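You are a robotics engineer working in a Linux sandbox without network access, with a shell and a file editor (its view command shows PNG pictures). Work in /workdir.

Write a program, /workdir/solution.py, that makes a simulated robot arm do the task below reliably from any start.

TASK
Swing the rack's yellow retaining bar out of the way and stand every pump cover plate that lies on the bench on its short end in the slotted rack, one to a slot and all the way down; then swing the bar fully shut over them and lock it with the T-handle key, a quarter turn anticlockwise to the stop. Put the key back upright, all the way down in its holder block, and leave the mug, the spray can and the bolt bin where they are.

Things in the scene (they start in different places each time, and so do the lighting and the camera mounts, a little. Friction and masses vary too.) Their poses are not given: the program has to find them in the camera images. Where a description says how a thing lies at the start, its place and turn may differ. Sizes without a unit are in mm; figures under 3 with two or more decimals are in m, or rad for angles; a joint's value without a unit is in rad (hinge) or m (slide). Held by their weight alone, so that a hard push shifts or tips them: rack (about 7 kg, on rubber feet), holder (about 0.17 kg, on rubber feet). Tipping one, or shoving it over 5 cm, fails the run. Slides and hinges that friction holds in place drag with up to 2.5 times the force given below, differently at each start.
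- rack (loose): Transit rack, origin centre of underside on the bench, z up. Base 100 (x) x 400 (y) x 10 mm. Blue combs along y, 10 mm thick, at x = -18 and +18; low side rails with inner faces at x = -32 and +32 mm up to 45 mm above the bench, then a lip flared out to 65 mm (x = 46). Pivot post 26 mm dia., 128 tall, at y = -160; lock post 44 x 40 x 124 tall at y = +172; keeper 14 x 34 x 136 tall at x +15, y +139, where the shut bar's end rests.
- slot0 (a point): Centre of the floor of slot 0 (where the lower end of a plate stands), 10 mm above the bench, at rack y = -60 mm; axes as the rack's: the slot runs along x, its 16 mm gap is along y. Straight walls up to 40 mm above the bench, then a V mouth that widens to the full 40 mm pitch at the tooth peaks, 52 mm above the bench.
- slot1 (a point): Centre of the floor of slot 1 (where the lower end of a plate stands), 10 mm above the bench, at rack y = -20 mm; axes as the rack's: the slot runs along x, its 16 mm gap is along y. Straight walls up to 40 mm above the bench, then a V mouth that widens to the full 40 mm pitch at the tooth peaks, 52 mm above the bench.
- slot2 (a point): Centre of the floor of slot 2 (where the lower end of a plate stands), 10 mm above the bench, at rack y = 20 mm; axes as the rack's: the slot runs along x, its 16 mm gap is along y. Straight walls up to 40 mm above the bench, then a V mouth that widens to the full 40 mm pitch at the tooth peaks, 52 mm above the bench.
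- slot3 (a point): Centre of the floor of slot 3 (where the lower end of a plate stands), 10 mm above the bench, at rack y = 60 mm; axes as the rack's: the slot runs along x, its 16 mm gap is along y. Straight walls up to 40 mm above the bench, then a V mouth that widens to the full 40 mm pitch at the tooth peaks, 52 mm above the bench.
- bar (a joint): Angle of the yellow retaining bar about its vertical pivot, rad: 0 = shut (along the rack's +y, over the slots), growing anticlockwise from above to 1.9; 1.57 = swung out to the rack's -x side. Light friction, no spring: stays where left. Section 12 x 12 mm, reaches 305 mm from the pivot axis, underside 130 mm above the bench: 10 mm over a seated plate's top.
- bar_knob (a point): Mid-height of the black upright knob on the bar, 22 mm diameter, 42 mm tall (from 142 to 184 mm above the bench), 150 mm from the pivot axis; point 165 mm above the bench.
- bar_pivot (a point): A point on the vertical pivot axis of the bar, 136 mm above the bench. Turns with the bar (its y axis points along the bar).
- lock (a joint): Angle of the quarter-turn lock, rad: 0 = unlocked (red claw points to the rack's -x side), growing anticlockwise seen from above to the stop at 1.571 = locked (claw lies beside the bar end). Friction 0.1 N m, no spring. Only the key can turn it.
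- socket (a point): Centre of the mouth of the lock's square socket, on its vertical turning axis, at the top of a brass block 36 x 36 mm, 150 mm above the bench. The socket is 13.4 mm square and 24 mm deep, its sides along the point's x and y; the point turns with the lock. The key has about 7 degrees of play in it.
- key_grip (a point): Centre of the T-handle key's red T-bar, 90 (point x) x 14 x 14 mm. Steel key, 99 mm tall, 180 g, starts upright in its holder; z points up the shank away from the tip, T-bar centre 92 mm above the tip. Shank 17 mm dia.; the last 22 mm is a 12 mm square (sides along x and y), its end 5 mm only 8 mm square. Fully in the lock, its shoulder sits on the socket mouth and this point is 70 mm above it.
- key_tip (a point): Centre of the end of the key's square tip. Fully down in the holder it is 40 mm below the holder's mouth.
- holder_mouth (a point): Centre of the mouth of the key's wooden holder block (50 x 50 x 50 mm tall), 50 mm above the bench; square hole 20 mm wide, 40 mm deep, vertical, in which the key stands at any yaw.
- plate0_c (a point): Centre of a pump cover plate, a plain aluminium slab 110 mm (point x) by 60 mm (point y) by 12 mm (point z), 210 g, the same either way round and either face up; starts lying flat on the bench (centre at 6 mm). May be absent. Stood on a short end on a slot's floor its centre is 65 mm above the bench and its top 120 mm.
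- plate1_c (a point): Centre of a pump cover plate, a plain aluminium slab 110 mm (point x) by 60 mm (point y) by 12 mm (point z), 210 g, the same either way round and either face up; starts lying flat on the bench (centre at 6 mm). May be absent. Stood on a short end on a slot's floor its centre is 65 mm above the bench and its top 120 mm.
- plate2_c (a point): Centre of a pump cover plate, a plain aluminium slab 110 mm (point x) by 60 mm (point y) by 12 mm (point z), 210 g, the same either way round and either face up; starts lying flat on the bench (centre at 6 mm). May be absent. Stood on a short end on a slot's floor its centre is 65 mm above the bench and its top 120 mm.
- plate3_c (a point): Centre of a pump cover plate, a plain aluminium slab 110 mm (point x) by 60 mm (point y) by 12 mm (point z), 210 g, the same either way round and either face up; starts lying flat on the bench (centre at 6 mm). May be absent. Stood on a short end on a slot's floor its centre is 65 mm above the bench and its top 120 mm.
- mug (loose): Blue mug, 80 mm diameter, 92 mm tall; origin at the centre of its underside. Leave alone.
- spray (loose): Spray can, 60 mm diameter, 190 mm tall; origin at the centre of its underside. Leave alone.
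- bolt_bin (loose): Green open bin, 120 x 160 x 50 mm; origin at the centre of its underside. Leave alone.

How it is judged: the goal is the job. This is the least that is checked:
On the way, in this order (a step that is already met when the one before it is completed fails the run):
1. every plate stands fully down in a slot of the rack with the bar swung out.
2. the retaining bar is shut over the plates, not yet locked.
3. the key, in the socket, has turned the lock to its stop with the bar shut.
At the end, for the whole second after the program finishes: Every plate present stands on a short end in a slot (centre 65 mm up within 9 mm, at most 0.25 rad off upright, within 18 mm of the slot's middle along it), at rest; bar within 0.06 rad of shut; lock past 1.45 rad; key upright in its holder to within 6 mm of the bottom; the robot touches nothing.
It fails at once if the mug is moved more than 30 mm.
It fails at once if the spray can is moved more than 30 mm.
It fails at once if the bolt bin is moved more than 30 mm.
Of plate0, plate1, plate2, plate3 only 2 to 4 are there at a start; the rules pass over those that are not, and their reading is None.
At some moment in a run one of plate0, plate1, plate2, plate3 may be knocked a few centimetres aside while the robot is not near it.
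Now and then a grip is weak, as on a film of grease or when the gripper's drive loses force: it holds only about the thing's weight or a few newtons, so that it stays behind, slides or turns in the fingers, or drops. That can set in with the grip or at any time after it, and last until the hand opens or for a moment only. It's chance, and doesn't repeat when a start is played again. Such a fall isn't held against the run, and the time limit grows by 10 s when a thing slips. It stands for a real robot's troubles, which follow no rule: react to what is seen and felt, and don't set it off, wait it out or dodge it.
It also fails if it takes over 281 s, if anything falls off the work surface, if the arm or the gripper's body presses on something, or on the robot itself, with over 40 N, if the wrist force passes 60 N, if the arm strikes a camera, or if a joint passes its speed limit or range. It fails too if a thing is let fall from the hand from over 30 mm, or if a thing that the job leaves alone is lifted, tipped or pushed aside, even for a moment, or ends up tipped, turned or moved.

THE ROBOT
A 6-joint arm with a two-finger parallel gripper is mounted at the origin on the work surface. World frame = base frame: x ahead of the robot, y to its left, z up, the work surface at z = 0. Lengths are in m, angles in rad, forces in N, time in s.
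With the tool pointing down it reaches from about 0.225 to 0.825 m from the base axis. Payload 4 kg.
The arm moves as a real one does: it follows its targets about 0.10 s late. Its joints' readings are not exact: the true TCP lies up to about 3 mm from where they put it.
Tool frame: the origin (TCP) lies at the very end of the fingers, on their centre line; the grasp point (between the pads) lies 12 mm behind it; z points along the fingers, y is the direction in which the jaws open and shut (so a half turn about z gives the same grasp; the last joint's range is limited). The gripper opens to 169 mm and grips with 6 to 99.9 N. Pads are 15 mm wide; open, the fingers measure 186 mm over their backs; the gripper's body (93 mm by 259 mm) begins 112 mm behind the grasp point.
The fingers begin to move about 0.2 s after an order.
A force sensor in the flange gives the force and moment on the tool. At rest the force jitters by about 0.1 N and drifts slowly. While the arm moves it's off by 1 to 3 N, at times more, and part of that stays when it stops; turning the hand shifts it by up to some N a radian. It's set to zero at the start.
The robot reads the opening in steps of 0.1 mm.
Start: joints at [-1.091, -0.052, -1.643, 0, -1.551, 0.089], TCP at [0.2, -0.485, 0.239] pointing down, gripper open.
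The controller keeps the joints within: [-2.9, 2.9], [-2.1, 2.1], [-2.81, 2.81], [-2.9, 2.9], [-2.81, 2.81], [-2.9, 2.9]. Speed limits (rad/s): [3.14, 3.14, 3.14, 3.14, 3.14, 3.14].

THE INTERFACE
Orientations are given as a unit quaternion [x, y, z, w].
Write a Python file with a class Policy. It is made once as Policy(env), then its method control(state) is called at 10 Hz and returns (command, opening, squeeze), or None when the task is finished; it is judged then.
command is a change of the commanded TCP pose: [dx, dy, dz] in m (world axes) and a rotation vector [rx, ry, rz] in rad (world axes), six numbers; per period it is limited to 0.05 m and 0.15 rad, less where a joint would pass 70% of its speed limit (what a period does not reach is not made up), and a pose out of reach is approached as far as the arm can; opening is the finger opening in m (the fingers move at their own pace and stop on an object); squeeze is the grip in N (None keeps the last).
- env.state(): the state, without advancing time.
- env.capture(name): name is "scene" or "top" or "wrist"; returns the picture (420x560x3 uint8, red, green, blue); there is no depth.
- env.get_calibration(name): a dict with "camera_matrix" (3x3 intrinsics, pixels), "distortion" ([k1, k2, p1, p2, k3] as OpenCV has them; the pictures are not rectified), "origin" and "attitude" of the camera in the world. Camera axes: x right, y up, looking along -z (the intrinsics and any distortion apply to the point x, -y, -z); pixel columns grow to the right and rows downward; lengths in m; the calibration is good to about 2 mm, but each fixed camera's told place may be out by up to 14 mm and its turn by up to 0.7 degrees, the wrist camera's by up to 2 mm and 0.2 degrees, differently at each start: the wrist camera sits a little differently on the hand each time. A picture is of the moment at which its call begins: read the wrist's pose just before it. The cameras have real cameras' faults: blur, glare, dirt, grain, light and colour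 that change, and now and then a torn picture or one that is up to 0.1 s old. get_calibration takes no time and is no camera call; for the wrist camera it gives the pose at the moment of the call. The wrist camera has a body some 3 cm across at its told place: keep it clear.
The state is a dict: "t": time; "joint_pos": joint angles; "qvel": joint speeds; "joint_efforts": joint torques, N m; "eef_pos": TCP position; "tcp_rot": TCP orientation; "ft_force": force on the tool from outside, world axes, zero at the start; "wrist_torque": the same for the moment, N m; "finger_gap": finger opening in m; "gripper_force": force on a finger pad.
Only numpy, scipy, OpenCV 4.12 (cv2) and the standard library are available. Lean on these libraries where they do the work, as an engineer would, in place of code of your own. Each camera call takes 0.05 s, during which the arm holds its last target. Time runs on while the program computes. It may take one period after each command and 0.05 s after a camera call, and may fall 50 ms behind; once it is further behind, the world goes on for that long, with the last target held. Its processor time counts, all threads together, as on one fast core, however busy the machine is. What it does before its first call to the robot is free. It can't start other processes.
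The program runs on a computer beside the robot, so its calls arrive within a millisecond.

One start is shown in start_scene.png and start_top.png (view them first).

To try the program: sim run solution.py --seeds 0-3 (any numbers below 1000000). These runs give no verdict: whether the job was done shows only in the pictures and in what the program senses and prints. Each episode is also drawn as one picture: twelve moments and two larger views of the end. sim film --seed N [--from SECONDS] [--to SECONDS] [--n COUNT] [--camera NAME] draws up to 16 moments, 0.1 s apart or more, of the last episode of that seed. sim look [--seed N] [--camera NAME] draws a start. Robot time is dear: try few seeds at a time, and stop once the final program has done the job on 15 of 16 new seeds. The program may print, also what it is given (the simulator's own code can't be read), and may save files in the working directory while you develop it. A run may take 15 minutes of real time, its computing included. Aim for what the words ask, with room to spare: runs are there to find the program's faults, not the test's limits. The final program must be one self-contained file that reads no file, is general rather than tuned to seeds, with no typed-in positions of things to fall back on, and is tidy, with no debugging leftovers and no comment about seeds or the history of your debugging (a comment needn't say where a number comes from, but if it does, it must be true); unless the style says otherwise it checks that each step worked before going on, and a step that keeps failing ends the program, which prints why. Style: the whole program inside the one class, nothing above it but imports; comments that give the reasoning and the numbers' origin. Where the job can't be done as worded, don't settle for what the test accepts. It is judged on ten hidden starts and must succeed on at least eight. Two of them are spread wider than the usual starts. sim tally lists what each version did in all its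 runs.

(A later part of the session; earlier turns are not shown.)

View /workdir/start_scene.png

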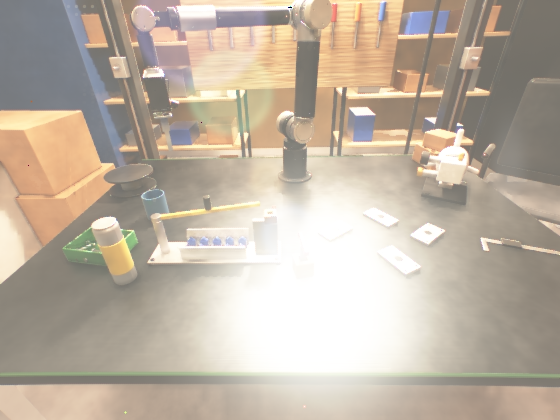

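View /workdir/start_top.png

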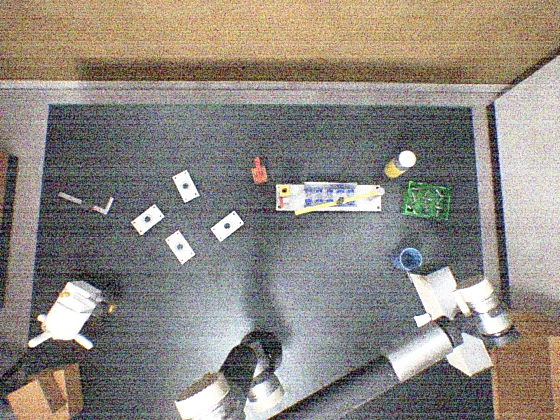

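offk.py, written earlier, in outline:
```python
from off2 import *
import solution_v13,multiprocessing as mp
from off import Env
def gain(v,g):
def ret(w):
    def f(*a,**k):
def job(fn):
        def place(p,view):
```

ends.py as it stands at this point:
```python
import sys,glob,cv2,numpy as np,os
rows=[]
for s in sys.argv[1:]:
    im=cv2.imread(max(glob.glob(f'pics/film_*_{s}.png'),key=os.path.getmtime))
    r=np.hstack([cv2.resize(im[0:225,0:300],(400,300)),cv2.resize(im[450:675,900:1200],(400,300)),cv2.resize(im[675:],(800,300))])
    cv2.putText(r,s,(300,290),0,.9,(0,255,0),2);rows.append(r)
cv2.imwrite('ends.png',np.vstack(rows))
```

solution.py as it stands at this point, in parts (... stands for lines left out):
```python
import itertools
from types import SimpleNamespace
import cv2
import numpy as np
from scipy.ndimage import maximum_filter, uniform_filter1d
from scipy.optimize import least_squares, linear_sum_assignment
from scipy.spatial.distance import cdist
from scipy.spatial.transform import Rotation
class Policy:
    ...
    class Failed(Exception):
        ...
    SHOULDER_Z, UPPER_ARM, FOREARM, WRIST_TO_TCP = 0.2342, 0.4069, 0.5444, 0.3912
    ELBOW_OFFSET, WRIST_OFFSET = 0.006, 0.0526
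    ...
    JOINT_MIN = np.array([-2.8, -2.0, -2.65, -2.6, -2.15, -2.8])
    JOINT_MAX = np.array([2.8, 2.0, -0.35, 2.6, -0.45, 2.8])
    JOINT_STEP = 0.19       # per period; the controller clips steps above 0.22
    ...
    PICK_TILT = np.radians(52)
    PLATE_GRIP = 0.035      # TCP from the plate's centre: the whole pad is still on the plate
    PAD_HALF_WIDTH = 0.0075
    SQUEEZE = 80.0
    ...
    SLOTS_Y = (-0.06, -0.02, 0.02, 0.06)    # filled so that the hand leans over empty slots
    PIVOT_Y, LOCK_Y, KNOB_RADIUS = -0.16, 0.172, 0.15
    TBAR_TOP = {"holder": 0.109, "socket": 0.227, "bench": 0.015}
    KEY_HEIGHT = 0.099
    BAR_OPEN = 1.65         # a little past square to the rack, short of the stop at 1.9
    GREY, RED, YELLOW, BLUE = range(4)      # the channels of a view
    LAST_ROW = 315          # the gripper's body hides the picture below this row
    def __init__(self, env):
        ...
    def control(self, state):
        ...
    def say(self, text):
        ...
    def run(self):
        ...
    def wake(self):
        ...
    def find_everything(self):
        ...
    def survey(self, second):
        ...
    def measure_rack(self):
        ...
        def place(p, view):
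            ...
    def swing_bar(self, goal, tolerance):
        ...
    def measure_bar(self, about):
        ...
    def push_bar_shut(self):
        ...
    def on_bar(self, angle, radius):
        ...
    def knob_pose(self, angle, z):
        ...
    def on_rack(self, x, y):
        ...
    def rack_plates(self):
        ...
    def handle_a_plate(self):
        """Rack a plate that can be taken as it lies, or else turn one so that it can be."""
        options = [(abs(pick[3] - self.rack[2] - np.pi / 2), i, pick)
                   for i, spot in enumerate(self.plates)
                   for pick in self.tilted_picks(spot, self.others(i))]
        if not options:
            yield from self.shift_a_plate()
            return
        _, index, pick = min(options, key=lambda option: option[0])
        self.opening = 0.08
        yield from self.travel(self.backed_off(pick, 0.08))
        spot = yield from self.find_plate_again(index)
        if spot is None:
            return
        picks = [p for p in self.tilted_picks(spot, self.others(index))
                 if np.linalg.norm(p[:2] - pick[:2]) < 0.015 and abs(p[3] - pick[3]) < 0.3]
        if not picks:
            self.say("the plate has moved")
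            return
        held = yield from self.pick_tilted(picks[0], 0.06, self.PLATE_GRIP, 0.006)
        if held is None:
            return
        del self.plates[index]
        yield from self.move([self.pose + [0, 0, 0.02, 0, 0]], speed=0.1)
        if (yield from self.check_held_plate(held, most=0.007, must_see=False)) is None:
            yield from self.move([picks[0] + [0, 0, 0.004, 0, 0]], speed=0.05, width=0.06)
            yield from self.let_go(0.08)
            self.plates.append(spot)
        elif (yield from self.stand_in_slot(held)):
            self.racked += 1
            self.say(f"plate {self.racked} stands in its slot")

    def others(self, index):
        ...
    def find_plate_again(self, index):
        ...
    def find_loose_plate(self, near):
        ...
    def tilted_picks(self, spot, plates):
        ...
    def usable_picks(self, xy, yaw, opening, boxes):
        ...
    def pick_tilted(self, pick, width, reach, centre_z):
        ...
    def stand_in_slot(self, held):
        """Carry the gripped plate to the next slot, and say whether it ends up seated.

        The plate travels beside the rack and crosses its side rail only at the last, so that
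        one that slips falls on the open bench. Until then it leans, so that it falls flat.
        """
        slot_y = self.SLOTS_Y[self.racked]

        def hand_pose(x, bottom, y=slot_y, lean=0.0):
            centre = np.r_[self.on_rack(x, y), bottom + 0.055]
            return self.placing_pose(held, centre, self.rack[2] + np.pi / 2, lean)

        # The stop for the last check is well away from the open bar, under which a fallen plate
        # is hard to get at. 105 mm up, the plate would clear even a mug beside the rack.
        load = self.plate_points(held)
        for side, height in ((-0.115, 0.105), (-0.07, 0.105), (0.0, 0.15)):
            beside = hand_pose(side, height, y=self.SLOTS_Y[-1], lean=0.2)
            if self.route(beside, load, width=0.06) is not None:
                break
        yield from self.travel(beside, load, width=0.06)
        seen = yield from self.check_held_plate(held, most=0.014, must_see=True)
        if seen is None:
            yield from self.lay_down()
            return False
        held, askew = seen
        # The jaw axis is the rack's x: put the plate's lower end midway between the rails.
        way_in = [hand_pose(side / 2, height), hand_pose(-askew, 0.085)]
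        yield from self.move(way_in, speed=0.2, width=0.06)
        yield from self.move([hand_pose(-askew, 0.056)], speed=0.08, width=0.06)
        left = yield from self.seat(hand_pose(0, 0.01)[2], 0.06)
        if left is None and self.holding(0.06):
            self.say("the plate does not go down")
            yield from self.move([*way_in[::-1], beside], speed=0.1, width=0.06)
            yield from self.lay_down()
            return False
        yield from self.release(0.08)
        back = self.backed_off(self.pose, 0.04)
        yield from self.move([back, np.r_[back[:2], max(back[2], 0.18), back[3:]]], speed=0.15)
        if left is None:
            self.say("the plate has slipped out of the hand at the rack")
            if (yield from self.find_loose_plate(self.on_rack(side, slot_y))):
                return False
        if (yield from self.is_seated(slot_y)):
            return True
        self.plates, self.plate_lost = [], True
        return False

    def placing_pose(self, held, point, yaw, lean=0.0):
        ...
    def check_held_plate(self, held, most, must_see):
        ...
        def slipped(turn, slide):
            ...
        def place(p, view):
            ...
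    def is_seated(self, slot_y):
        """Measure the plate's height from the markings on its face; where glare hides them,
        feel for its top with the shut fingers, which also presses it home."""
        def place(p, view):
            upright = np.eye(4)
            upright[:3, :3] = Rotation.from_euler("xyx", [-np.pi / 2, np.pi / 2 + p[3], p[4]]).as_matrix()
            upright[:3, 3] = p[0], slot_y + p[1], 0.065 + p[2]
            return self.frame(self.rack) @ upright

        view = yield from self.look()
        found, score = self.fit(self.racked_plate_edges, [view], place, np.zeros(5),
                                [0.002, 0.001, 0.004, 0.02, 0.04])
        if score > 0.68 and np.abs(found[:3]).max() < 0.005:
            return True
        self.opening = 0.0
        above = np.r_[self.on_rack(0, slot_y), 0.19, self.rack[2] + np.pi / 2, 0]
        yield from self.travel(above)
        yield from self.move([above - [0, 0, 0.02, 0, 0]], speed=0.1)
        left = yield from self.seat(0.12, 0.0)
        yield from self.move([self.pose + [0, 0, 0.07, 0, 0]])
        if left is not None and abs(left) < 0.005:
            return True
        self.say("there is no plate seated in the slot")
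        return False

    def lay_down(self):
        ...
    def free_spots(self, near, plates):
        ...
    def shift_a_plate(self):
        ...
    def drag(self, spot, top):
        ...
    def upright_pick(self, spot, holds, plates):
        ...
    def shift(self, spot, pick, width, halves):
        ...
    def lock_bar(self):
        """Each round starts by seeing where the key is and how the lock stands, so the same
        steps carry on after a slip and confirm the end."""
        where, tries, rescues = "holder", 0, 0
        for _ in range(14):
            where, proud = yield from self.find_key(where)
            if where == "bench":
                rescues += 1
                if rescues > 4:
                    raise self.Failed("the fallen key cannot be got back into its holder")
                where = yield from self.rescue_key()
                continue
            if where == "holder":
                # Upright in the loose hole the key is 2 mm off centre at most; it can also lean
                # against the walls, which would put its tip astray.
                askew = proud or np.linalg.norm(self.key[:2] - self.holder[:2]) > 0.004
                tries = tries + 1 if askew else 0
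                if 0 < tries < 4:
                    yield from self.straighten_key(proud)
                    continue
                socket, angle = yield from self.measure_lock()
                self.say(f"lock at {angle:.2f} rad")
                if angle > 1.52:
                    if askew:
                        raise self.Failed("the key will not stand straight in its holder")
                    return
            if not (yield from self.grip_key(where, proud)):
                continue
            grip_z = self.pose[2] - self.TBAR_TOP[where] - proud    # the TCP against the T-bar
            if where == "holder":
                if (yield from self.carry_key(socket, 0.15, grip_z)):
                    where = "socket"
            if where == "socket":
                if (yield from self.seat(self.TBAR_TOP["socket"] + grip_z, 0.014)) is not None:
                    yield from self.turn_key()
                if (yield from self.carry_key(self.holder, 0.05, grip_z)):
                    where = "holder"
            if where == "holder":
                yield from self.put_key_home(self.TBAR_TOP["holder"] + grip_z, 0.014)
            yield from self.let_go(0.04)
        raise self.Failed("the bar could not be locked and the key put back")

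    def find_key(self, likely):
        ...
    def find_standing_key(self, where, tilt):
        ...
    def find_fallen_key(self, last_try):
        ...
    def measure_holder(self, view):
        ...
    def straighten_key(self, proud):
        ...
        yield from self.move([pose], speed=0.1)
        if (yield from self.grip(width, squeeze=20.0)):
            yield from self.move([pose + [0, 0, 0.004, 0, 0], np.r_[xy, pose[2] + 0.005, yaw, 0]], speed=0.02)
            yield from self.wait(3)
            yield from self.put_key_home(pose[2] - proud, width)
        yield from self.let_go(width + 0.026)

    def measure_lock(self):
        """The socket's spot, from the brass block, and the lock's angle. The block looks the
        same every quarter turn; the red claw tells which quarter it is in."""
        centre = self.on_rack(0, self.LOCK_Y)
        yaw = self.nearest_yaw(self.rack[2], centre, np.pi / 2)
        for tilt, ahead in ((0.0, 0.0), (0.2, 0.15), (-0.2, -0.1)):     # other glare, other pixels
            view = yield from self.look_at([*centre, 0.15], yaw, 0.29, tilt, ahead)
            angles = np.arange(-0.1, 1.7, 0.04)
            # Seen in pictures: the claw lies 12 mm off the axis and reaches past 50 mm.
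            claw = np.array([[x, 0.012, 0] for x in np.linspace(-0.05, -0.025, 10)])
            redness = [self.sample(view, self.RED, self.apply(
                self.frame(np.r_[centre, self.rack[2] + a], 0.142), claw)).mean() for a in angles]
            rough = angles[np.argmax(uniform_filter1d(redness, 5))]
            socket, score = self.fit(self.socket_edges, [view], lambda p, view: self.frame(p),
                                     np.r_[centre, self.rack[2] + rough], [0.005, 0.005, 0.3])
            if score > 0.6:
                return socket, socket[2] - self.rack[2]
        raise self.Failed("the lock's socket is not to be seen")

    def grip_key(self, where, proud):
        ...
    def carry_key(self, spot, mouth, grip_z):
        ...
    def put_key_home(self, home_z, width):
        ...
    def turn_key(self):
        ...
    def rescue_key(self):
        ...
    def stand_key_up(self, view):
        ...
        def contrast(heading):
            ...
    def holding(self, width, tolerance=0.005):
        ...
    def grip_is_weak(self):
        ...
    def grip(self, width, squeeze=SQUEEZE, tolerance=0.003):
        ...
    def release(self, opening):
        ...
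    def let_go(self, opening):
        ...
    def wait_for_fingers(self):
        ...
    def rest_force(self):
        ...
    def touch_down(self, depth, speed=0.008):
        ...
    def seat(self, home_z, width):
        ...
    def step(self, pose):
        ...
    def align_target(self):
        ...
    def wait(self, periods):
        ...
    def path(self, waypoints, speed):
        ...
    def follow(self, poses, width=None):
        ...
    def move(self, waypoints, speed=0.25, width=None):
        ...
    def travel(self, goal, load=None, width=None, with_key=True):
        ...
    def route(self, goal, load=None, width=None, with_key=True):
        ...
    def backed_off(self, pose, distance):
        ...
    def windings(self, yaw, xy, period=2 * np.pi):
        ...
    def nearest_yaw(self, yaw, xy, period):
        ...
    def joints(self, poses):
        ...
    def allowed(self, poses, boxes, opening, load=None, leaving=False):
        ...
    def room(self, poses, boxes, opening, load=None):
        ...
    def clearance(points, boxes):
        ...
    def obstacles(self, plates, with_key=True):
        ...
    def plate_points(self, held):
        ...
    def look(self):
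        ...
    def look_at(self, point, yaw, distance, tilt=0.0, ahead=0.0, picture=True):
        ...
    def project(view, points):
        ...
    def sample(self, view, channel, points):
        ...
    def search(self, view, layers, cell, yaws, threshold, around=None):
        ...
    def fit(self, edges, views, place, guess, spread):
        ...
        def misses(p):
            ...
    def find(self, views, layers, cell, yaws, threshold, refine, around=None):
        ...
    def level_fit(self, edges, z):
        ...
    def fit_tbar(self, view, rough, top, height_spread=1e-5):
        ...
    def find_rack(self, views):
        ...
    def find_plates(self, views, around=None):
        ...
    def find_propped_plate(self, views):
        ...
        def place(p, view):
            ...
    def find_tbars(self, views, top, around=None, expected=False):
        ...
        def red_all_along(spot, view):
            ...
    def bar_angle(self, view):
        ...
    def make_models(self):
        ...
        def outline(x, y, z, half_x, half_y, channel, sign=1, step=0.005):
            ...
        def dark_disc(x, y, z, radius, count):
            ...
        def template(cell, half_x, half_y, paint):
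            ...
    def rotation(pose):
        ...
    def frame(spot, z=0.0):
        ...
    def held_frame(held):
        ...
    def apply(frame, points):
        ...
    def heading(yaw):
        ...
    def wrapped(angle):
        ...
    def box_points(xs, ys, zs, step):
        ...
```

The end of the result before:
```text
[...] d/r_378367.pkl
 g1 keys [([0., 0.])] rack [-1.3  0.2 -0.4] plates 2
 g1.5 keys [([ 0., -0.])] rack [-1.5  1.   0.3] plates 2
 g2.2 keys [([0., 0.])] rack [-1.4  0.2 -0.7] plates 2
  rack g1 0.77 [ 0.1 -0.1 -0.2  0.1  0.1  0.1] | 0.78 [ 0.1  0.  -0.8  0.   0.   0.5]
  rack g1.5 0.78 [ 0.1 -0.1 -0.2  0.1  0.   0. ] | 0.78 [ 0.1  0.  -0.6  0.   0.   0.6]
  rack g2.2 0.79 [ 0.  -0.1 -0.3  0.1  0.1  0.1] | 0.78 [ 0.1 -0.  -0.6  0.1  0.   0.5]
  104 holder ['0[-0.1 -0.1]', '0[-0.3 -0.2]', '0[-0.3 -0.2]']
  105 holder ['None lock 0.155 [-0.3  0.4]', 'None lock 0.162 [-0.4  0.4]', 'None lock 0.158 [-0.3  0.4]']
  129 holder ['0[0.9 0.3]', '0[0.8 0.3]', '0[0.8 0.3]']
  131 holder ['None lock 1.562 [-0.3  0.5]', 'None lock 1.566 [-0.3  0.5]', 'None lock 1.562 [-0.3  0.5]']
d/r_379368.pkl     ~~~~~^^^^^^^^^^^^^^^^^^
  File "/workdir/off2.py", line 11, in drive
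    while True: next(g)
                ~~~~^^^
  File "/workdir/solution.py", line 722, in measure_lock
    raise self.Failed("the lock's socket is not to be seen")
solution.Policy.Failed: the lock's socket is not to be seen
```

```bash
cd /workdir && python3 - <<'E'
exec(open('ed.py').read())
rep('''        for tilt, ahead in ((0.0, 0.0), (0.2, 0.15), (-0.2, -0.1)):     # other glare, other pixels
            view = yield from self.look_at([*centre, 0.15], yaw, 0.29, tilt, ahead)''','''        for tilt in (0.0, -0.25, 0.25):     # glare can bleach it from one direction
            view = yield from self.look_at([*centre, 0.15], yaw, 0.29, tilt)''')
save()
E
cat > offl.py <<'E'
from offk import *
def job(fn):
    L,V,F,rack,me=pickle.load(open(fn,'rb'));out=[fn];N.rack=Q.rack=rack;N.say=Q.say=lambda t:None
    G=(1,1.5,2.2) if np.median(V[0]['im'])<110 else (1,1.2,1.4)
    last=[]
    for X in (Q,N):
        def mk(X):
            def f(*a):
                r=type(X).fit(X,*a);last.append(r);return r
            return f
        X.fit=mk(X);X.state=dict(finger_gap=.06,gripper_force=80,t=0)
    for i,v in enumerate(V):
        o=[]
        if 'measure_lock' in v['who']:
            for g in G:
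                N.look_at=ret(gain(v,g))
                p=drive(N.find_standing_key('socket',0.))
                try: a='%.2f'%drive(N.measure_lock())[1]
                except Exception: a='FAIL'
                o.append(f"{p} {a} {last[-1][1]:.2f}")
            out.append(f" {v['t']:.0f} lock {o}")
        if 'check_held' in v['who']:
            for g in G[:2]:
              for X in (Q,N):
                X.look=ret(gain(v,g)); r=drive(X.check_held_plate(np.array([.0215,.0276,np.radians(38)]),.014,True))
                o.append('%.2f '%max(l[1] for l in last[-3:])+('-' if r is None else str(np.r_[r[0],r[1]]*1e3)))
            out.append(f" {v['t']:.0f} held {o}")
        if 'is_seated' in v['who']:
            for g in G[:2]:
              for X in (Q,N):
                X.look=ret(gain(v,g)); rs=[]
                for y in X.SLOTS_Y:
                    try: next(X.is_seated(y))
                    except Exception: pass
                    rs.append('%.2f/%.0f'%(last[-1][1],np.abs(last[-1][0][:3]).max()*1e3))
                o.append(' '.join(rs))
            out.append(f" {v['t']:.0f} seat {o}")
    return '\n'.join(out)
if __name__=='__main__':
    open('o.txt','w').write('\n'.join(mp.Pool(4).map(job,sorted(glob.glob('d/r_*')))))
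E
OMP_NUM_THREADS=1 python3 offl.py; grep lock o.txt; grep held o.txt | awk 'NR%2==0'| cut -c1-170; grep seat o.txt
```

```text
 102 lock ['None 0.05 1.00', 'None 0.05 1.00', 'None 0.05 1.00']
 128 lock ['None 1.58 1.00', 'None 1.58 1.00', 'None 1.58 1.00']
 101 lock ['None 0.18 1.00', 'None 0.18 1.00', 'None 0.18 0.97']
 128 lock ['None 1.57 1.00', 'None 1.57 1.00', 'None 1.57 1.00']
 158 lock ['None 0.09 0.98', 'None 0.08 0.95', 'None 0.09 0.83']
 184 lock ['None 1.57 1.00', 'None 1.57 0.95', 'None 1.59 0.92']
 113 lock ['None 0.12 0.97', 'None 0.11 0.91', 'None 0.12 0.73']
 121 lock ['None 0.11 0.95', 'None 0.12 0.92', 'None 0.13 0.78']
 108 lock ['None 0.06 1.00', 'None 0.05 1.00', 'None 0.05 0.98']
 118 lock ['None 0.05 1.00', 'None 0.05 1.00', 'None 0.05 0.98']
 149 lock ['None 1.57 1.00', 'None 1.57 1.00', 'None 1.57 1.00']
 86 lock ['None 0.01 1.00', 'None 0.00 0.83', 'None FAIL 0.45']
 116 lock ['None 0.01 1.00', 'None 0.00 0.80', 'None FAIL 0.47']
 143 lock ['None 1.58 0.98', 'None 1.57 0.81', 'None FAIL 0.39']
 155 lock ['None 0.10 0.98', 'None 0.18 0.70', 'None FAIL 0.52']
 180 lock ['None 1.58 0.95', 'None 1.57 0.72', 'None 1.56 0.62']
 134 lock ['None 0.16 0.98', 'None 0.14 0.66', 'None FAIL 0.55']
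 182 lock ['None 0.16 1.00', 'None 0.15 0.69', 'None 0.16 0.62']
 208 lock ['None 1.57 1.00', 'None 1.58 0.83', 'None 1.59 0.86']
 31 lock ['None 0.12 0.98', 'None 0.10 0.86', 'None 0.10 0.78']
 155 lock ['None 0.04 0.92', 'None 0.04 0.91', 'None 0.04 0.88']
 180 lock ['None 1.57 1.00', 'None 1.57 1.00', 'None 1.58 0.98']
 126 lock ['None 0.07 0.98', 'None 0.09 0.84', 'None 0.08 0.67']
 150 lock ['None 1.58 1.00', 'None 1.58 0.81', 'None 1.58 0.89']
 79 lock ['None 0.18 1.00', 'None 0.17 1.00', 'None 0.17 0.98']
 105 lock ['None 1.58 1.00', 'None 1.58 1.00', 'None 1.57 1.00']
 105 lock ['None 0.16 1.00', 'None 0.16 1.00', 'None 0.16 1.00']
 131 lock ['None 1.56 1.00', 'None 1.57 1.00', 'None 1.56 1.00']
 139 lock ['None -0.00 0.92', 'None 0.01 0.86', 'None 0.02 0.62']
 164 lock ['None 1.57 0.86', 'None 1.57 0.73', 'None FAIL 0.55']
 28 held ['0.86 [ 20.9  27.2 656.9   0.5]', '0.86 [ 20.9  27.2 657.6   0.5]', '0.86 [ 20.9  27.2 657.8   0.5]', '0.86 [ 21.   27.2 659.    0.5]']
 45 held ['0.89 [ 17.7  26.3 594.6   0.9]', '0.89 [ 17.7  26.3 594.9   1. ]', '0.90 [ 17.7  26.3 594.    0.9]', '0.90 [ 17.7  26.3 593.2   1. ]']
 75 held ['0.89 [ 21.2  27.2 663.4   0.5]', '0.87 [ 21.2  27.2 663.7   0.5]', '0.88 [ 21.2  27.2 664.6   0.5]', '0.87 [ 21.2  27.2 664.1   0.5]']
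 27 held ['0.91 [ 22.8  29.5 660.2  -2.1]', '0.91 [ 22.9  29.5 660.7  -2.1]', '0.89 [ 22.8  29.5 660.   -2.1]', '0.93 [ 22.9  29.5 660.5  -2.1]']
 46 held ['0.89 [ 22.   28.4 661.3   2. ]', '0.89 [ 21.9  28.4 658.    2. ]', '0.90 [ 22.   28.4 661.2   2. ]', '0.90 [ 22.   28.4 661.3   1.9]']
 75 held ['0.87 [ 21.5  27.8 659.3   1.1]', '0.89 [ 21.5  27.8 659.5   1. ]', '0.89 [ 21.5  27.8 659.4   1.1]', '0.89 [ 21.5  27.8 659.7   1. ]']
 26 held ['0.94 [ 22.4  29.1 656.2  -2.8]', '0.94 [ 22.4  29.1 656.8  -2.8]', '0.94 [ 22.4  29.1 656.5  -2.8]', '0.93 [ 22.4  29.1 656.4  -2.8]']
 41 held ['0.94 [ 21.9  28.7 654.1  -1. ]', '0.92 [ 21.9  28.6 655.3  -1. ]', '0.95 [ 21.9  28.6 654.6  -1. ]', '0.93 [ 21.9  28.6 654.7  -1. ]']
 70 held ['0.94 [ 21.7  28.4 654.7   0.8]', '0.95 [ 21.7  28.3 655.    0.8]', '0.95 [ 21.7  28.4 654.7   0.8]', '0.94 [ 21.7  28.4 654.7   0.8]']
 100 held ['0.95 [ 22.1  29.  653.4   0.3]', '0.93 [ 22.1  28.9 654.6   0.3]', '0.96 [ 22.1  29.  653.1   0.3]', '0.94 [ 22.1  28.9 654.5   0.3]']
 138 held ['0.92 [ 22.6  29.6 654.7   0.3]', '0.92 [ 22.6  29.5 655.    0.3]', '0.95 [ 22.6  29.6 654.6   0.3]', '0.91 [ 22.6  29.5 655.7   0.3]']
 33 held ['0.93 [ 23.3  30.4 655.4  -1.3]', '0.91 [ 23.3  30.4 655.4  -1.4]', '0.91 [ 23.3  30.4 656.1  -1.3]', '0.89 [ 23.3  30.3 656.8  -1.4]']
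 65 held ['0.93 [ 21.3  27.9 653.8   0.6]', '0.92 [ 21.3  27.8 654.7   0.6]', '0.93 [ 21.3  27.9 653.5   0.6]', '0.92 [ 21.3  27.8 654.1   0.6]']
 86 held ['0.91 [ 20.9  27.2 655.7   0.7]', '0.92 [ 20.9  27.3 654.3   0.7]', '0.88 [ 20.9  27.2 655.2   0.8]', '0.90 [ 20.9  27.2 655.4   0.8]']
 48 held ['0.89 [ 21.5  27.7 659.7   1.1]', '0.87 [ 21.5  27.7 660.9   1.1]', '0.88 [ 21.5  27.8 659.4   1.1]', '0.87 [ 21.5  27.7 661.4   1.1]']
 82 held ['0.89 [ 22.1  28.6 659.6  -0.4]', '0.88 [ 22.2  28.5 661.8  -0.6]', '0.91 [ 22.1  28.5 661.1  -0.4]', '0.89 [ 22.1  28.5 661.8  -0.6]']
 26 held ['0.91 [ 22.5  29.1 660.8  -1.1]', '0.92 [ 22.6  29.1 660.6  -1.2]', '0.92 [ 22.5  29.  661.7  -1.2]', '0.92 [ 22.5  29.  661.4  -1.1]']
 60 held ['0.93 [ 21.   27.5 654.7   0.3]', '0.94 [ 21.   27.5 653.1   0.3]', '0.94 [ 21.   27.5 654.6   0.4]', '0.96 [ 21.   27.5 653.8   0.3]']
 28 held ['0.85 [ 22.7  29.4 658.5  -1.3]', '0.87 [ 22.5  29.4 654.2  -1.4]', '0.76 [ 22.7  29.3 660.   -1.3]', '0.76 [ 22.7  29.3 660.5  -1.4]']
 45 held ['0.83 [ 22.3  28.7 662.2  -0.5]', '0.84 [ 22.3  28.6 663.6  -0.7]', '0.81 [ 22.3  28.7 660.9  -0.6]', '0.81 [ 22.3  28.7 661.7  -0.6]']
 61 held ['0.35 -', '0.37 -', '0.35 -', '0.42 -']
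 87 held ['0.87 [ 21.3  27.7 657.1   0.8]', '0.87 [ 21.3  27.7 657.8   0.8]', '0.83 [ 21.3  27.7 657.5   0.8]', '0.82 [ 21.3  27.6 658.8   0.8]']
 110 held ['0.48 -', '0.48 -', '0.48 -', '0.42 -']
 135 held ['0.85 [ 21.9  28.4 658.6   0.4]', '0.85 [ 21.8  28.1 661.9   0.4]', '0.78 [ 21.9  28.3 659.7   0.4]', '0.76 [ 21.9  28.3 659.7   0.5]']
 27 held ['0.41 -', '0.48 -', '0.42 -', '0.45 -']
 76 held ['0.83 [ 22.5  29.  662.   -0.4]', '0.84 [ 22.5  29.4 655.3  -0.5]', '0.78 [ 22.6  29.3 658.5  -0.5]', '0.78 [ 22.6  29.1 661.1  -0.5]']
 107 held ['0.88 [ 21.8  28.1 662.4   0.8]', '0.85 [ 22.   28.8 653.4   0.6]', '0.82 [ 22.   28.5 657.3   0.7]', '0.83 [ 22.   28.5 657.4   0.7]']
 30 held ['0.85 [ 21.4  28.1 652.3   0.1]', '0.96 [ 21.6  27.9 659.7   0.1]', '0.85 [ 21.4  28.1 652.6   0.1]', '0.98 [ 21.5  27.9 659.    0.1]']
 64 held ['0.84 [ 21.7  28.5 652.4  -0.7]', '0.94 [ 21.8  28.3 656.8  -0.7]', '0.83 [ 21.7  28.5 652.8  -0.7]', '0.93 [ 21.7  28.3 657.1  -0.7]']
 96 held ['0.83 [ 21.4  28.1 652.5   1.1]', '0.95 [ 21.4  27.9 656.    1.1]', '0.84 [ 21.4  28.1 653.    1.1]', '0.96 [ 21.4  28.  655.    1.1]']
 124 held ['0.89 [ 21.2  27.8 653.2   1.1]', '0.95 [ 21.3  27.6 657.3   1.1]', '0.90 [ 21.2  27.8 652.9   1.1]', '0.96 [ 21.3  27.7 657.    1.2]']
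 23 held ['0.83 [ 22.9  29.5 661.3  -1.7]', '0.88 [ 22.7  29.7 655.2  -1.6]', '0.54 -', '0.63 -']
 41 held ['0.79 [ 22.2  28.7 661.5  -0.4]', '0.82 [ 22.2  28.9 655.6  -0.4]', '0.54 -', '0.52 -']
 57 held ['0.74 [ 21.1  27.6 654.6  -1.3]', '0.84 [ 21.   27.8 647.7  -1.4]', '0.58 -', '0.83 [ 21.   27.8 647.3  -1.4]']
 82 held ['0.96 [ 21.6  28.1 655.9   1.5]', '0.92 [ 21.5  28.3 650.8   1.5]', '0.62 -', '0.76 [ 21.4  28.2 651.1   1.6]']
 102 held ['0.82 [ 21.8  28.3 656.9   1.3]', '0.81 [ 21.6  28.6 648.7   1.2]', '0.59 -', '0.77 [ 21.7  28.5 651.3   1.1]']
 23 held ['0.95 [ 21.8  28.2 658.4  -0.9]', '0.95 [ 21.7  28.2 657.6  -0.9]', '0.95 [ 21.7  28.2 658.7  -0.9]', '0.94 [ 21.7  28.2 658.5  -0.8]']
 48 held ['0.89 [ 21.4  28.1 652.7   0.3]', '0.95 [ 21.4  27.9 656.7   0.2]', '0.90 [ 21.4  28.  653.5   0.4]', '0.95 [ 21.4  27.9 657.2   0.2]']
 32 held ['0.85 -', '0.90 -', '0.85 -', '0.91 -']
 41 held ['0.91 [ 22.6  29.5 655.6   0.6]', '0.95 [ 22.6  29.5 656.4   0.7]', '0.91 [ 22.6  29.5 655.7   0.7]', '0.93 [ 22.6  29.4 656.4   0.8]']
 71 held ['0.92 [ 21.9  28.4 658.    1.8]', '0.95 [ 21.9  28.4 657.2   1.8]', '0.90 [ 21.9  28.4 658.    1.8]', '0.94 [ 21.9  28.4 657.7   1.8]']
 29 held ['0.90 [ 21.7  28.2 655.9   1. ]', '0.91 [ 21.6  28.2 655.2   1. ]', '0.89 [ 21.7  28.3 655.7   1. ]', '0.87 [ 21.6  28.2 655.8   1. ]']
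 76 held ['0.54 -', '0.50 -', '0.52 -', '0.49 -']
 95 held ['0.87 [ 22.1  28.9 654.3  -0.4]', '0.88 [ 22.1  28.8 654.3  -0.4]', '0.86 [ 22.1  28.8 654.6  -0.4]', '0.86 [ 22.   28.8 654.8  -0.4]']
 113 held ['0.92 [ 22.5  29.2 658.4  -0.5]', '0.89 [ 22.5  29.1 658.3  -0.4]', '0.86 [ 22.4  29.1 657.1  -0.5]', '0.85 [ 22.5  29.2 658.   -0.4]']
 36 seat ['0.94/1 0.33/4 0.45/7 0.18/5', '0.94/0 0.61/4 0.43/25 0.22/11', '0.94/1 0.55/8 0.51/9 0.22/14', '0.98/1 0.61/5 0.55/26 0.18/5']
 53 seat ['0.55/3 0.94/1 0.47/3 0.45/3', '0.61/5 0.92/0 0.55/3 0.43/3', '0.59/4 0.94/1 0.49/3 0.47/4', '0.61/5 0.94/1 0.57/3 0.47/2']
 83 seat ['0.65/8 0.55/2 0.96/1 0.47/4', '0.69/8 0.47/3 0.94/1 0.63/5', '0.67/8 0.59/3 0.92/1 0.51/4', '0.69/8 0.59/3 0.94/1 0.67/4']
 35 seat ['0.96/2 0.53/2 0.49/4 0.22/8', '0.96/2 0.57/3 0.43/4 0.14/7', '0.96/2 0.53/3 0.55/5 0.24/7', '0.94/2 0.61/2 0.57/8 0.14/11']
 54 seat ['0.41/1 0.94/1 0.41/3 0.51/4', '0.45/6 0.96/1 0.63/4 0.53/3', '0.53/11 0.90/1 0.35/4 0.47/8', '0.47/6 0.98/1 0.59/2 0.53/5']
 83 seat ['0.55/8 0.45/6 0.94/1 0.55/6', '0.55/8 0.45/4 0.94/1 0.49/11', '0.57/8 0.43/5 0.96/2 0.59/6', '0.57/8 0.45/6 0.94/1 0.57/5']
 50 seat ['1.00/1 0.35/5 0.55/7 0.18/4', '1.00/1 0.51/8 0.45/7 0.14/4', '1.00/2 0.43/5 0.57/13 0.18/6', '1.00/1 0.55/13 0.49/8 0.18/4']
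 78 seat ['0.67/6 1.00/2 0.35/6 0.45/20', '0.69/6 1.00/1 0.59/7 0.51/17', '0.71/5 1.00/1 0.47/3 0.49/17', '0.69/5 1.00/1 0.61/8 0.53/17']
 108 seat ['0.61/6 0.59/5 1.00/1 0.37/8', '0.76/6 0.63/6 1.00/1 0.53/8', '0.71/6 0.59/4 1.00/1 0.53/8', '0.76/6 0.61/5 1.00/1 0.55/11']
 146 seat ['0.61/3 0.71/4 0.69/7 0.86/1', '0.63/3 0.69/5 0.63/7 0.88/1', '0.49/2 0.71/4 0.57/10 0.88/1', '0.49/2 0.75/4 0.59/8 0.84/1']
 41 seat ['0.92/1 0.37/3 0.37/11 0.04/0', '0.90/2 0.63/3 0.45/5 0.04/0', '0.86/0 0.25/4 0.37/10 0.04/0', '0.92/1 0.37/6 0.43/9 0.04/0']
 73 seat ['0.51/8 0.92/1 0.45/5 0.45/7', '0.55/9 0.92/2 0.53/4 0.41/4', '0.39/0 0.86/1 0.39/6 0.35/12', '0.39/0 0.92/1 0.41/5 0.33/3']
 94 seat ['0.76/5 0.53/8 0.96/1 0.51/8', '0.76/6 0.51/7 0.94/1 0.61/1', '0.76/4 0.39/1 0.84/0 0.24/4', '0.76/3 0.39/1 0.88/1 0.35/5']
 56 seat ['0.94/3 0.45/6 0.41/12 0.12/3', '0.96/2 0.57/4 0.51/21 0.10/0', '0.92/1 0.49/7 0.47/10 0.12/3', '0.94/1 0.51/5 0.53/12 0.10/0']
 90 seat ['0.45/1 0.94/3 0.57/6 0.43/6', '0.53/3 0.94/2 0.49/25 0.41/21', '0.53/10 0.94/3 0.51/7 0.41/5', '0.53/10 0.92/3 0.51/25 0.47/33']
 33 seat ['1.00/6 0.35/2 0.41/15 0.18/10', '1.00/4 0.37/2 0.31/4 0.25/3', '1.00/4 0.35/2 0.37/19 0.16/23', '1.00/4 0.39/3 0.31/10 0.20/7']
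 68 seat ['0.53/12 1.00/2 0.39/4 0.35/10', '0.49/11 1.00/1 0.55/4 0.47/6', '0.51/2 1.00/2 0.31/4 0.20/5', '0.57/2 1.00/1 0.45/4 0.33/4']
 35 seat ['0.94/2 0.49/14 0.49/12 0.16/10', '0.94/2 0.51/7 0.47/14 0.20/17', '0.49/1 0.35/14 0.45/11 0.16/17', '0.63/1 0.41/23 0.33/3 0.22/7']
 52 seat ['0.49/6 0.98/1 0.53/13 0.59/12', '0.51/6 0.96/1 0.45/15 0.63/12', '0.20/1 0.45/0 0.41/24 0.63/15', '0.20/1 0.63/1 0.43/10 0.53/16']
 95 seat ['0.53/2 0.49/2 0.98/2 0.33/8', '0.53/2 0.45/1 0.94/2 0.51/21', '0.39/2 0.20/0 0.51/1 0.33/3', '0.39/2 0.20/0 0.63/1 0.41/24']
 143 seat ['0.47/8 0.51/1 0.65/5 0.82/0', '0.51/6 0.49/1 0.65/7 0.78/0', '0.37/2 0.39/0 0.20/1 0.33/1', '0.37/2 0.39/0 0.20/1 0.41/1']
 84 seat ['0.96/3 0.41/9 0.39/5 0.14/9', '0.96/2 0.53/6 0.35/4 0.14/9', '0.78/1 0.25/3 0.12/1 0.02/0', '0.82/1 0.24/3 0.20/2 0.02/0']
 115 seat ['0.53/6 1.00/3 0.51/25 0.33/8', '0.53/7 1.00/3 0.51/11 0.41/5', '0.39/1 0.76/0 0.14/8 0.00/0', '0.39/1 0.78/1 0.24/5 0.00/0']
 75 seat ['0.96/5 0.47/3 0.29/1 0.14/7', '0.98/3 0.47/3 0.39/10 0.12/2', '0.96/5 0.53/3 0.35/1 0.12/2', '0.98/4 0.43/3 0.47/11 0.14/16']
 109 seat ['0.47/1 0.82/2 0.35/3 0.35/1', '0.49/1 0.84/2 0.45/2 0.37/1', '0.59/1 0.90/3 0.47/4 0.33/1', '0.61/1 0.92/2 0.45/3 0.39/6']
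 137 seat ['0.51/4 0.49/3 0.80/2 0.37/4', '0.57/6 0.49/3 0.82/1 0.37/3', '0.57/4 0.55/2 0.90/2 0.43/4', '0.65/5 0.57/2 0.92/1 0.43/2']
 35 seat ['0.75/2 0.47/12 0.55/2 0.08/0', '0.86/2 0.53/3 0.39/3 0.08/0', '0.53/2 0.29/4 0.27/3 0.10/0', '0.78/2 0.31/2 0.27/3 0.10/0']
 51 seat ['0.39/2 0.78/1 0.41/4 0.43/5', '0.41/2 0.82/1 0.47/4 0.45/20', '0.39/1 0.51/1 0.18/6 0.20/1', '0.39/2 0.78/1 0.35/2 0.24/2']
 94 seat ['0.80/10 0.41/0 0.73/2 0.51/2', '0.82/10 0.41/0 0.82/2 0.61/5', '0.73/11 0.39/0 0.57/1 0.24/6', '0.73/10 0.41/1 0.78/2 0.35/3']
 113 seat ['0.69/11 0.75/6 0.39/2 0.75/1', '0.71/10 0.78/7 0.41/2 0.76/1', '0.57/8 0.67/11 0.39/1 0.41/2', '0.57/8 0.61/10 0.39/2 0.61/1']
 34 seat ['0.96/2 0.51/5 0.47/13 0.16/6', '0.98/1 0.55/7 0.49/15 0.24/3', '0.96/2 0.49/5 0.47/13 0.20/1', '0.98/1 0.49/5 0.43/11 0.20/10']
 61 seat ['0.49/1 0.98/1 0.37/5 0.45/11', '0.39/3 0.98/1 0.45/9 0.41/5', '0.43/5 0.96/1 0.35/5 0.39/12', '0.51/7 0.98/1 0.49/8 0.47/6']
 49 seat ['1.00/1 0.47/2 0.57/5 0.16/1', '1.00/1 0.53/5 0.59/5 0.12/1', '1.00/1 0.45/2 0.59/8 0.14/1', '1.00/1 0.57/5 0.57/5 0.16/1']
 79 seat ['0.53/2 1.00/2 0.45/3 0.43/9', '0.51/4 1.00/3 0.45/4 0.45/9', '0.55/3 1.00/2 0.39/4 0.63/10', '0.61/4 1.00/3 0.53/6 0.57/11']
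 37 seat ['1.00/2 0.61/5 0.51/2 0.20/2', '1.00/2 0.57/6 0.59/21 0.20/3', '1.00/2 0.41/6 0.41/2 0.18/2', '1.00/2 0.51/6 0.49/20 0.18/4']
 102 seat ['0.45/1 1.00/1 0.49/2 0.37/6', '0.45/1 1.00/1 0.45/3 0.47/5', '0.39/2 0.71/0 0.39/3 0.53/4', '0.39/2 0.71/0 0.37/4 0.49/4']
 120 seat ['0.71/6 0.61/7 0.94/2 0.51/7', '0.73/6 0.57/8 0.96/2 0.53/7', '0.78/7 0.39/1 0.59/2 0.39/5', '0.75/7 0.39/1 0.61/2 0.43/11']
```

```bash
cd /workdir && python3 - <<'E'
exec(open('ed.py').read())
rep('if score > 0.68 and np.abs(found[:3])','if score > 0.72 and np.abs(found[:3])')
save()
E
awk 'length>110{print FILENAME": "FNR}' solution.py; md5sum solution.py; sim run solution.py --seeds 120,122-124 | grep -v -e drawn -e printed: -e "moving a"; python3 ends.py 120 122 123 124
```

View /workdir/ends.png

```text
dc48328593c9a696704eadc7942d9fbb  solution.py
seed 120: ran (174.39 s, 2.69 s of it while the program computed)
  peaks (forces smoothed over 0.04 s; joint_speed as a share of its limit): {'wrist_N': 15.48, 'joint_speed': 0.5}
      16.1 s  rack at [ 0.521 -0.267  0.058], key at [0.66  0.006 3.002], 3 plates
      22.7 s  bar at 1.615 rad
      40.8 s  plate 1 stands in its slot
      67.8 s  plate 2 stands in its slot
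      74.8 s  it has slipped out of the hand
     105.9 s  plate 3 stands in its slot
     121.6 s  bar at 0.000 rad
     124.8 s  lock at 0.12 rad
     164.5 s  the key is not upright and down in its holder
     172.9 s  lock at 1.58 rad
     172.9 s  done
seed 122: ran (111.62 s, 1.77 s of it while the program computed)
  peaks (forces smoothed over 0.04 s; joint_speed as a share of its limit): {'wrist_N': 13.45, 'joint_speed': 0.51}
      15.7 s  rack at [ 0.618 -0.204 -0.121], key at [0.698 0.074 2.743], 2 plates
      22.2 s  bar at 1.645 rad
      38.2 s  plate 1 stands in its slot
      66.9 s  plate 2 stands in its slot
      82.0 s  bar at 0.005 rad
      85.0 s  lock at 0.05 rad
     110.2 s  lock at 1.57 rad
     110.2 s  done
seed 123: ran (150.41 s, 1.96 s of it while the program computed)
  peaks (forces smoothed over 0.04 s; joint_speed as a share of its limit): {'wrist_N': 15.52, 'joint_speed': 0.5}
      16.1 s  rack at [ 0.421 -0.197 -0.129], key at [0.652 0.068 2.854], 3 plates
      22.4 s  bar at 1.650 rad
      49.9 s  plate 1 stands in its slot
      74.2 s  plate 2 stands in its slot
     103.0 s  plate 3 stands in its slot
     118.2 s  bar at 0.005 rad
     121.5 s  lock at 0.05 rad
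     149.0 s  lock at 1.58 rad
     149.0 s  done
seed 124: ran (181.13 s, 1.98 s of it while the program computed)
  peaks (forces smoothed over 0.04 s; joint_speed as a share of its limit): {'wrist_N': 14.07, 'joint_speed': 0.49}
      16.1 s  rack at [ 0.459 -0.259  0.098], key at [0.671 0.022 0.006], 4 plates
      22.4 s  bar at 1.655 rad
      36.5 s  the plate is slipping in the hand
      43.0 s  the plate has slipped out of the hand
      61.6 s  plate 1 stands in its slot
      86.7 s  plate 2 stands in its slot
     113.0 s  plate 3 stands in its slot
     140.1 s  plate 4 stands in its slot
     149.2 s  bar at 0.005 rad
     152.7 s  lock at 0.15 rad
     179.7 s  lock at 1.58 rad
     179.7 s  done
4 run
```

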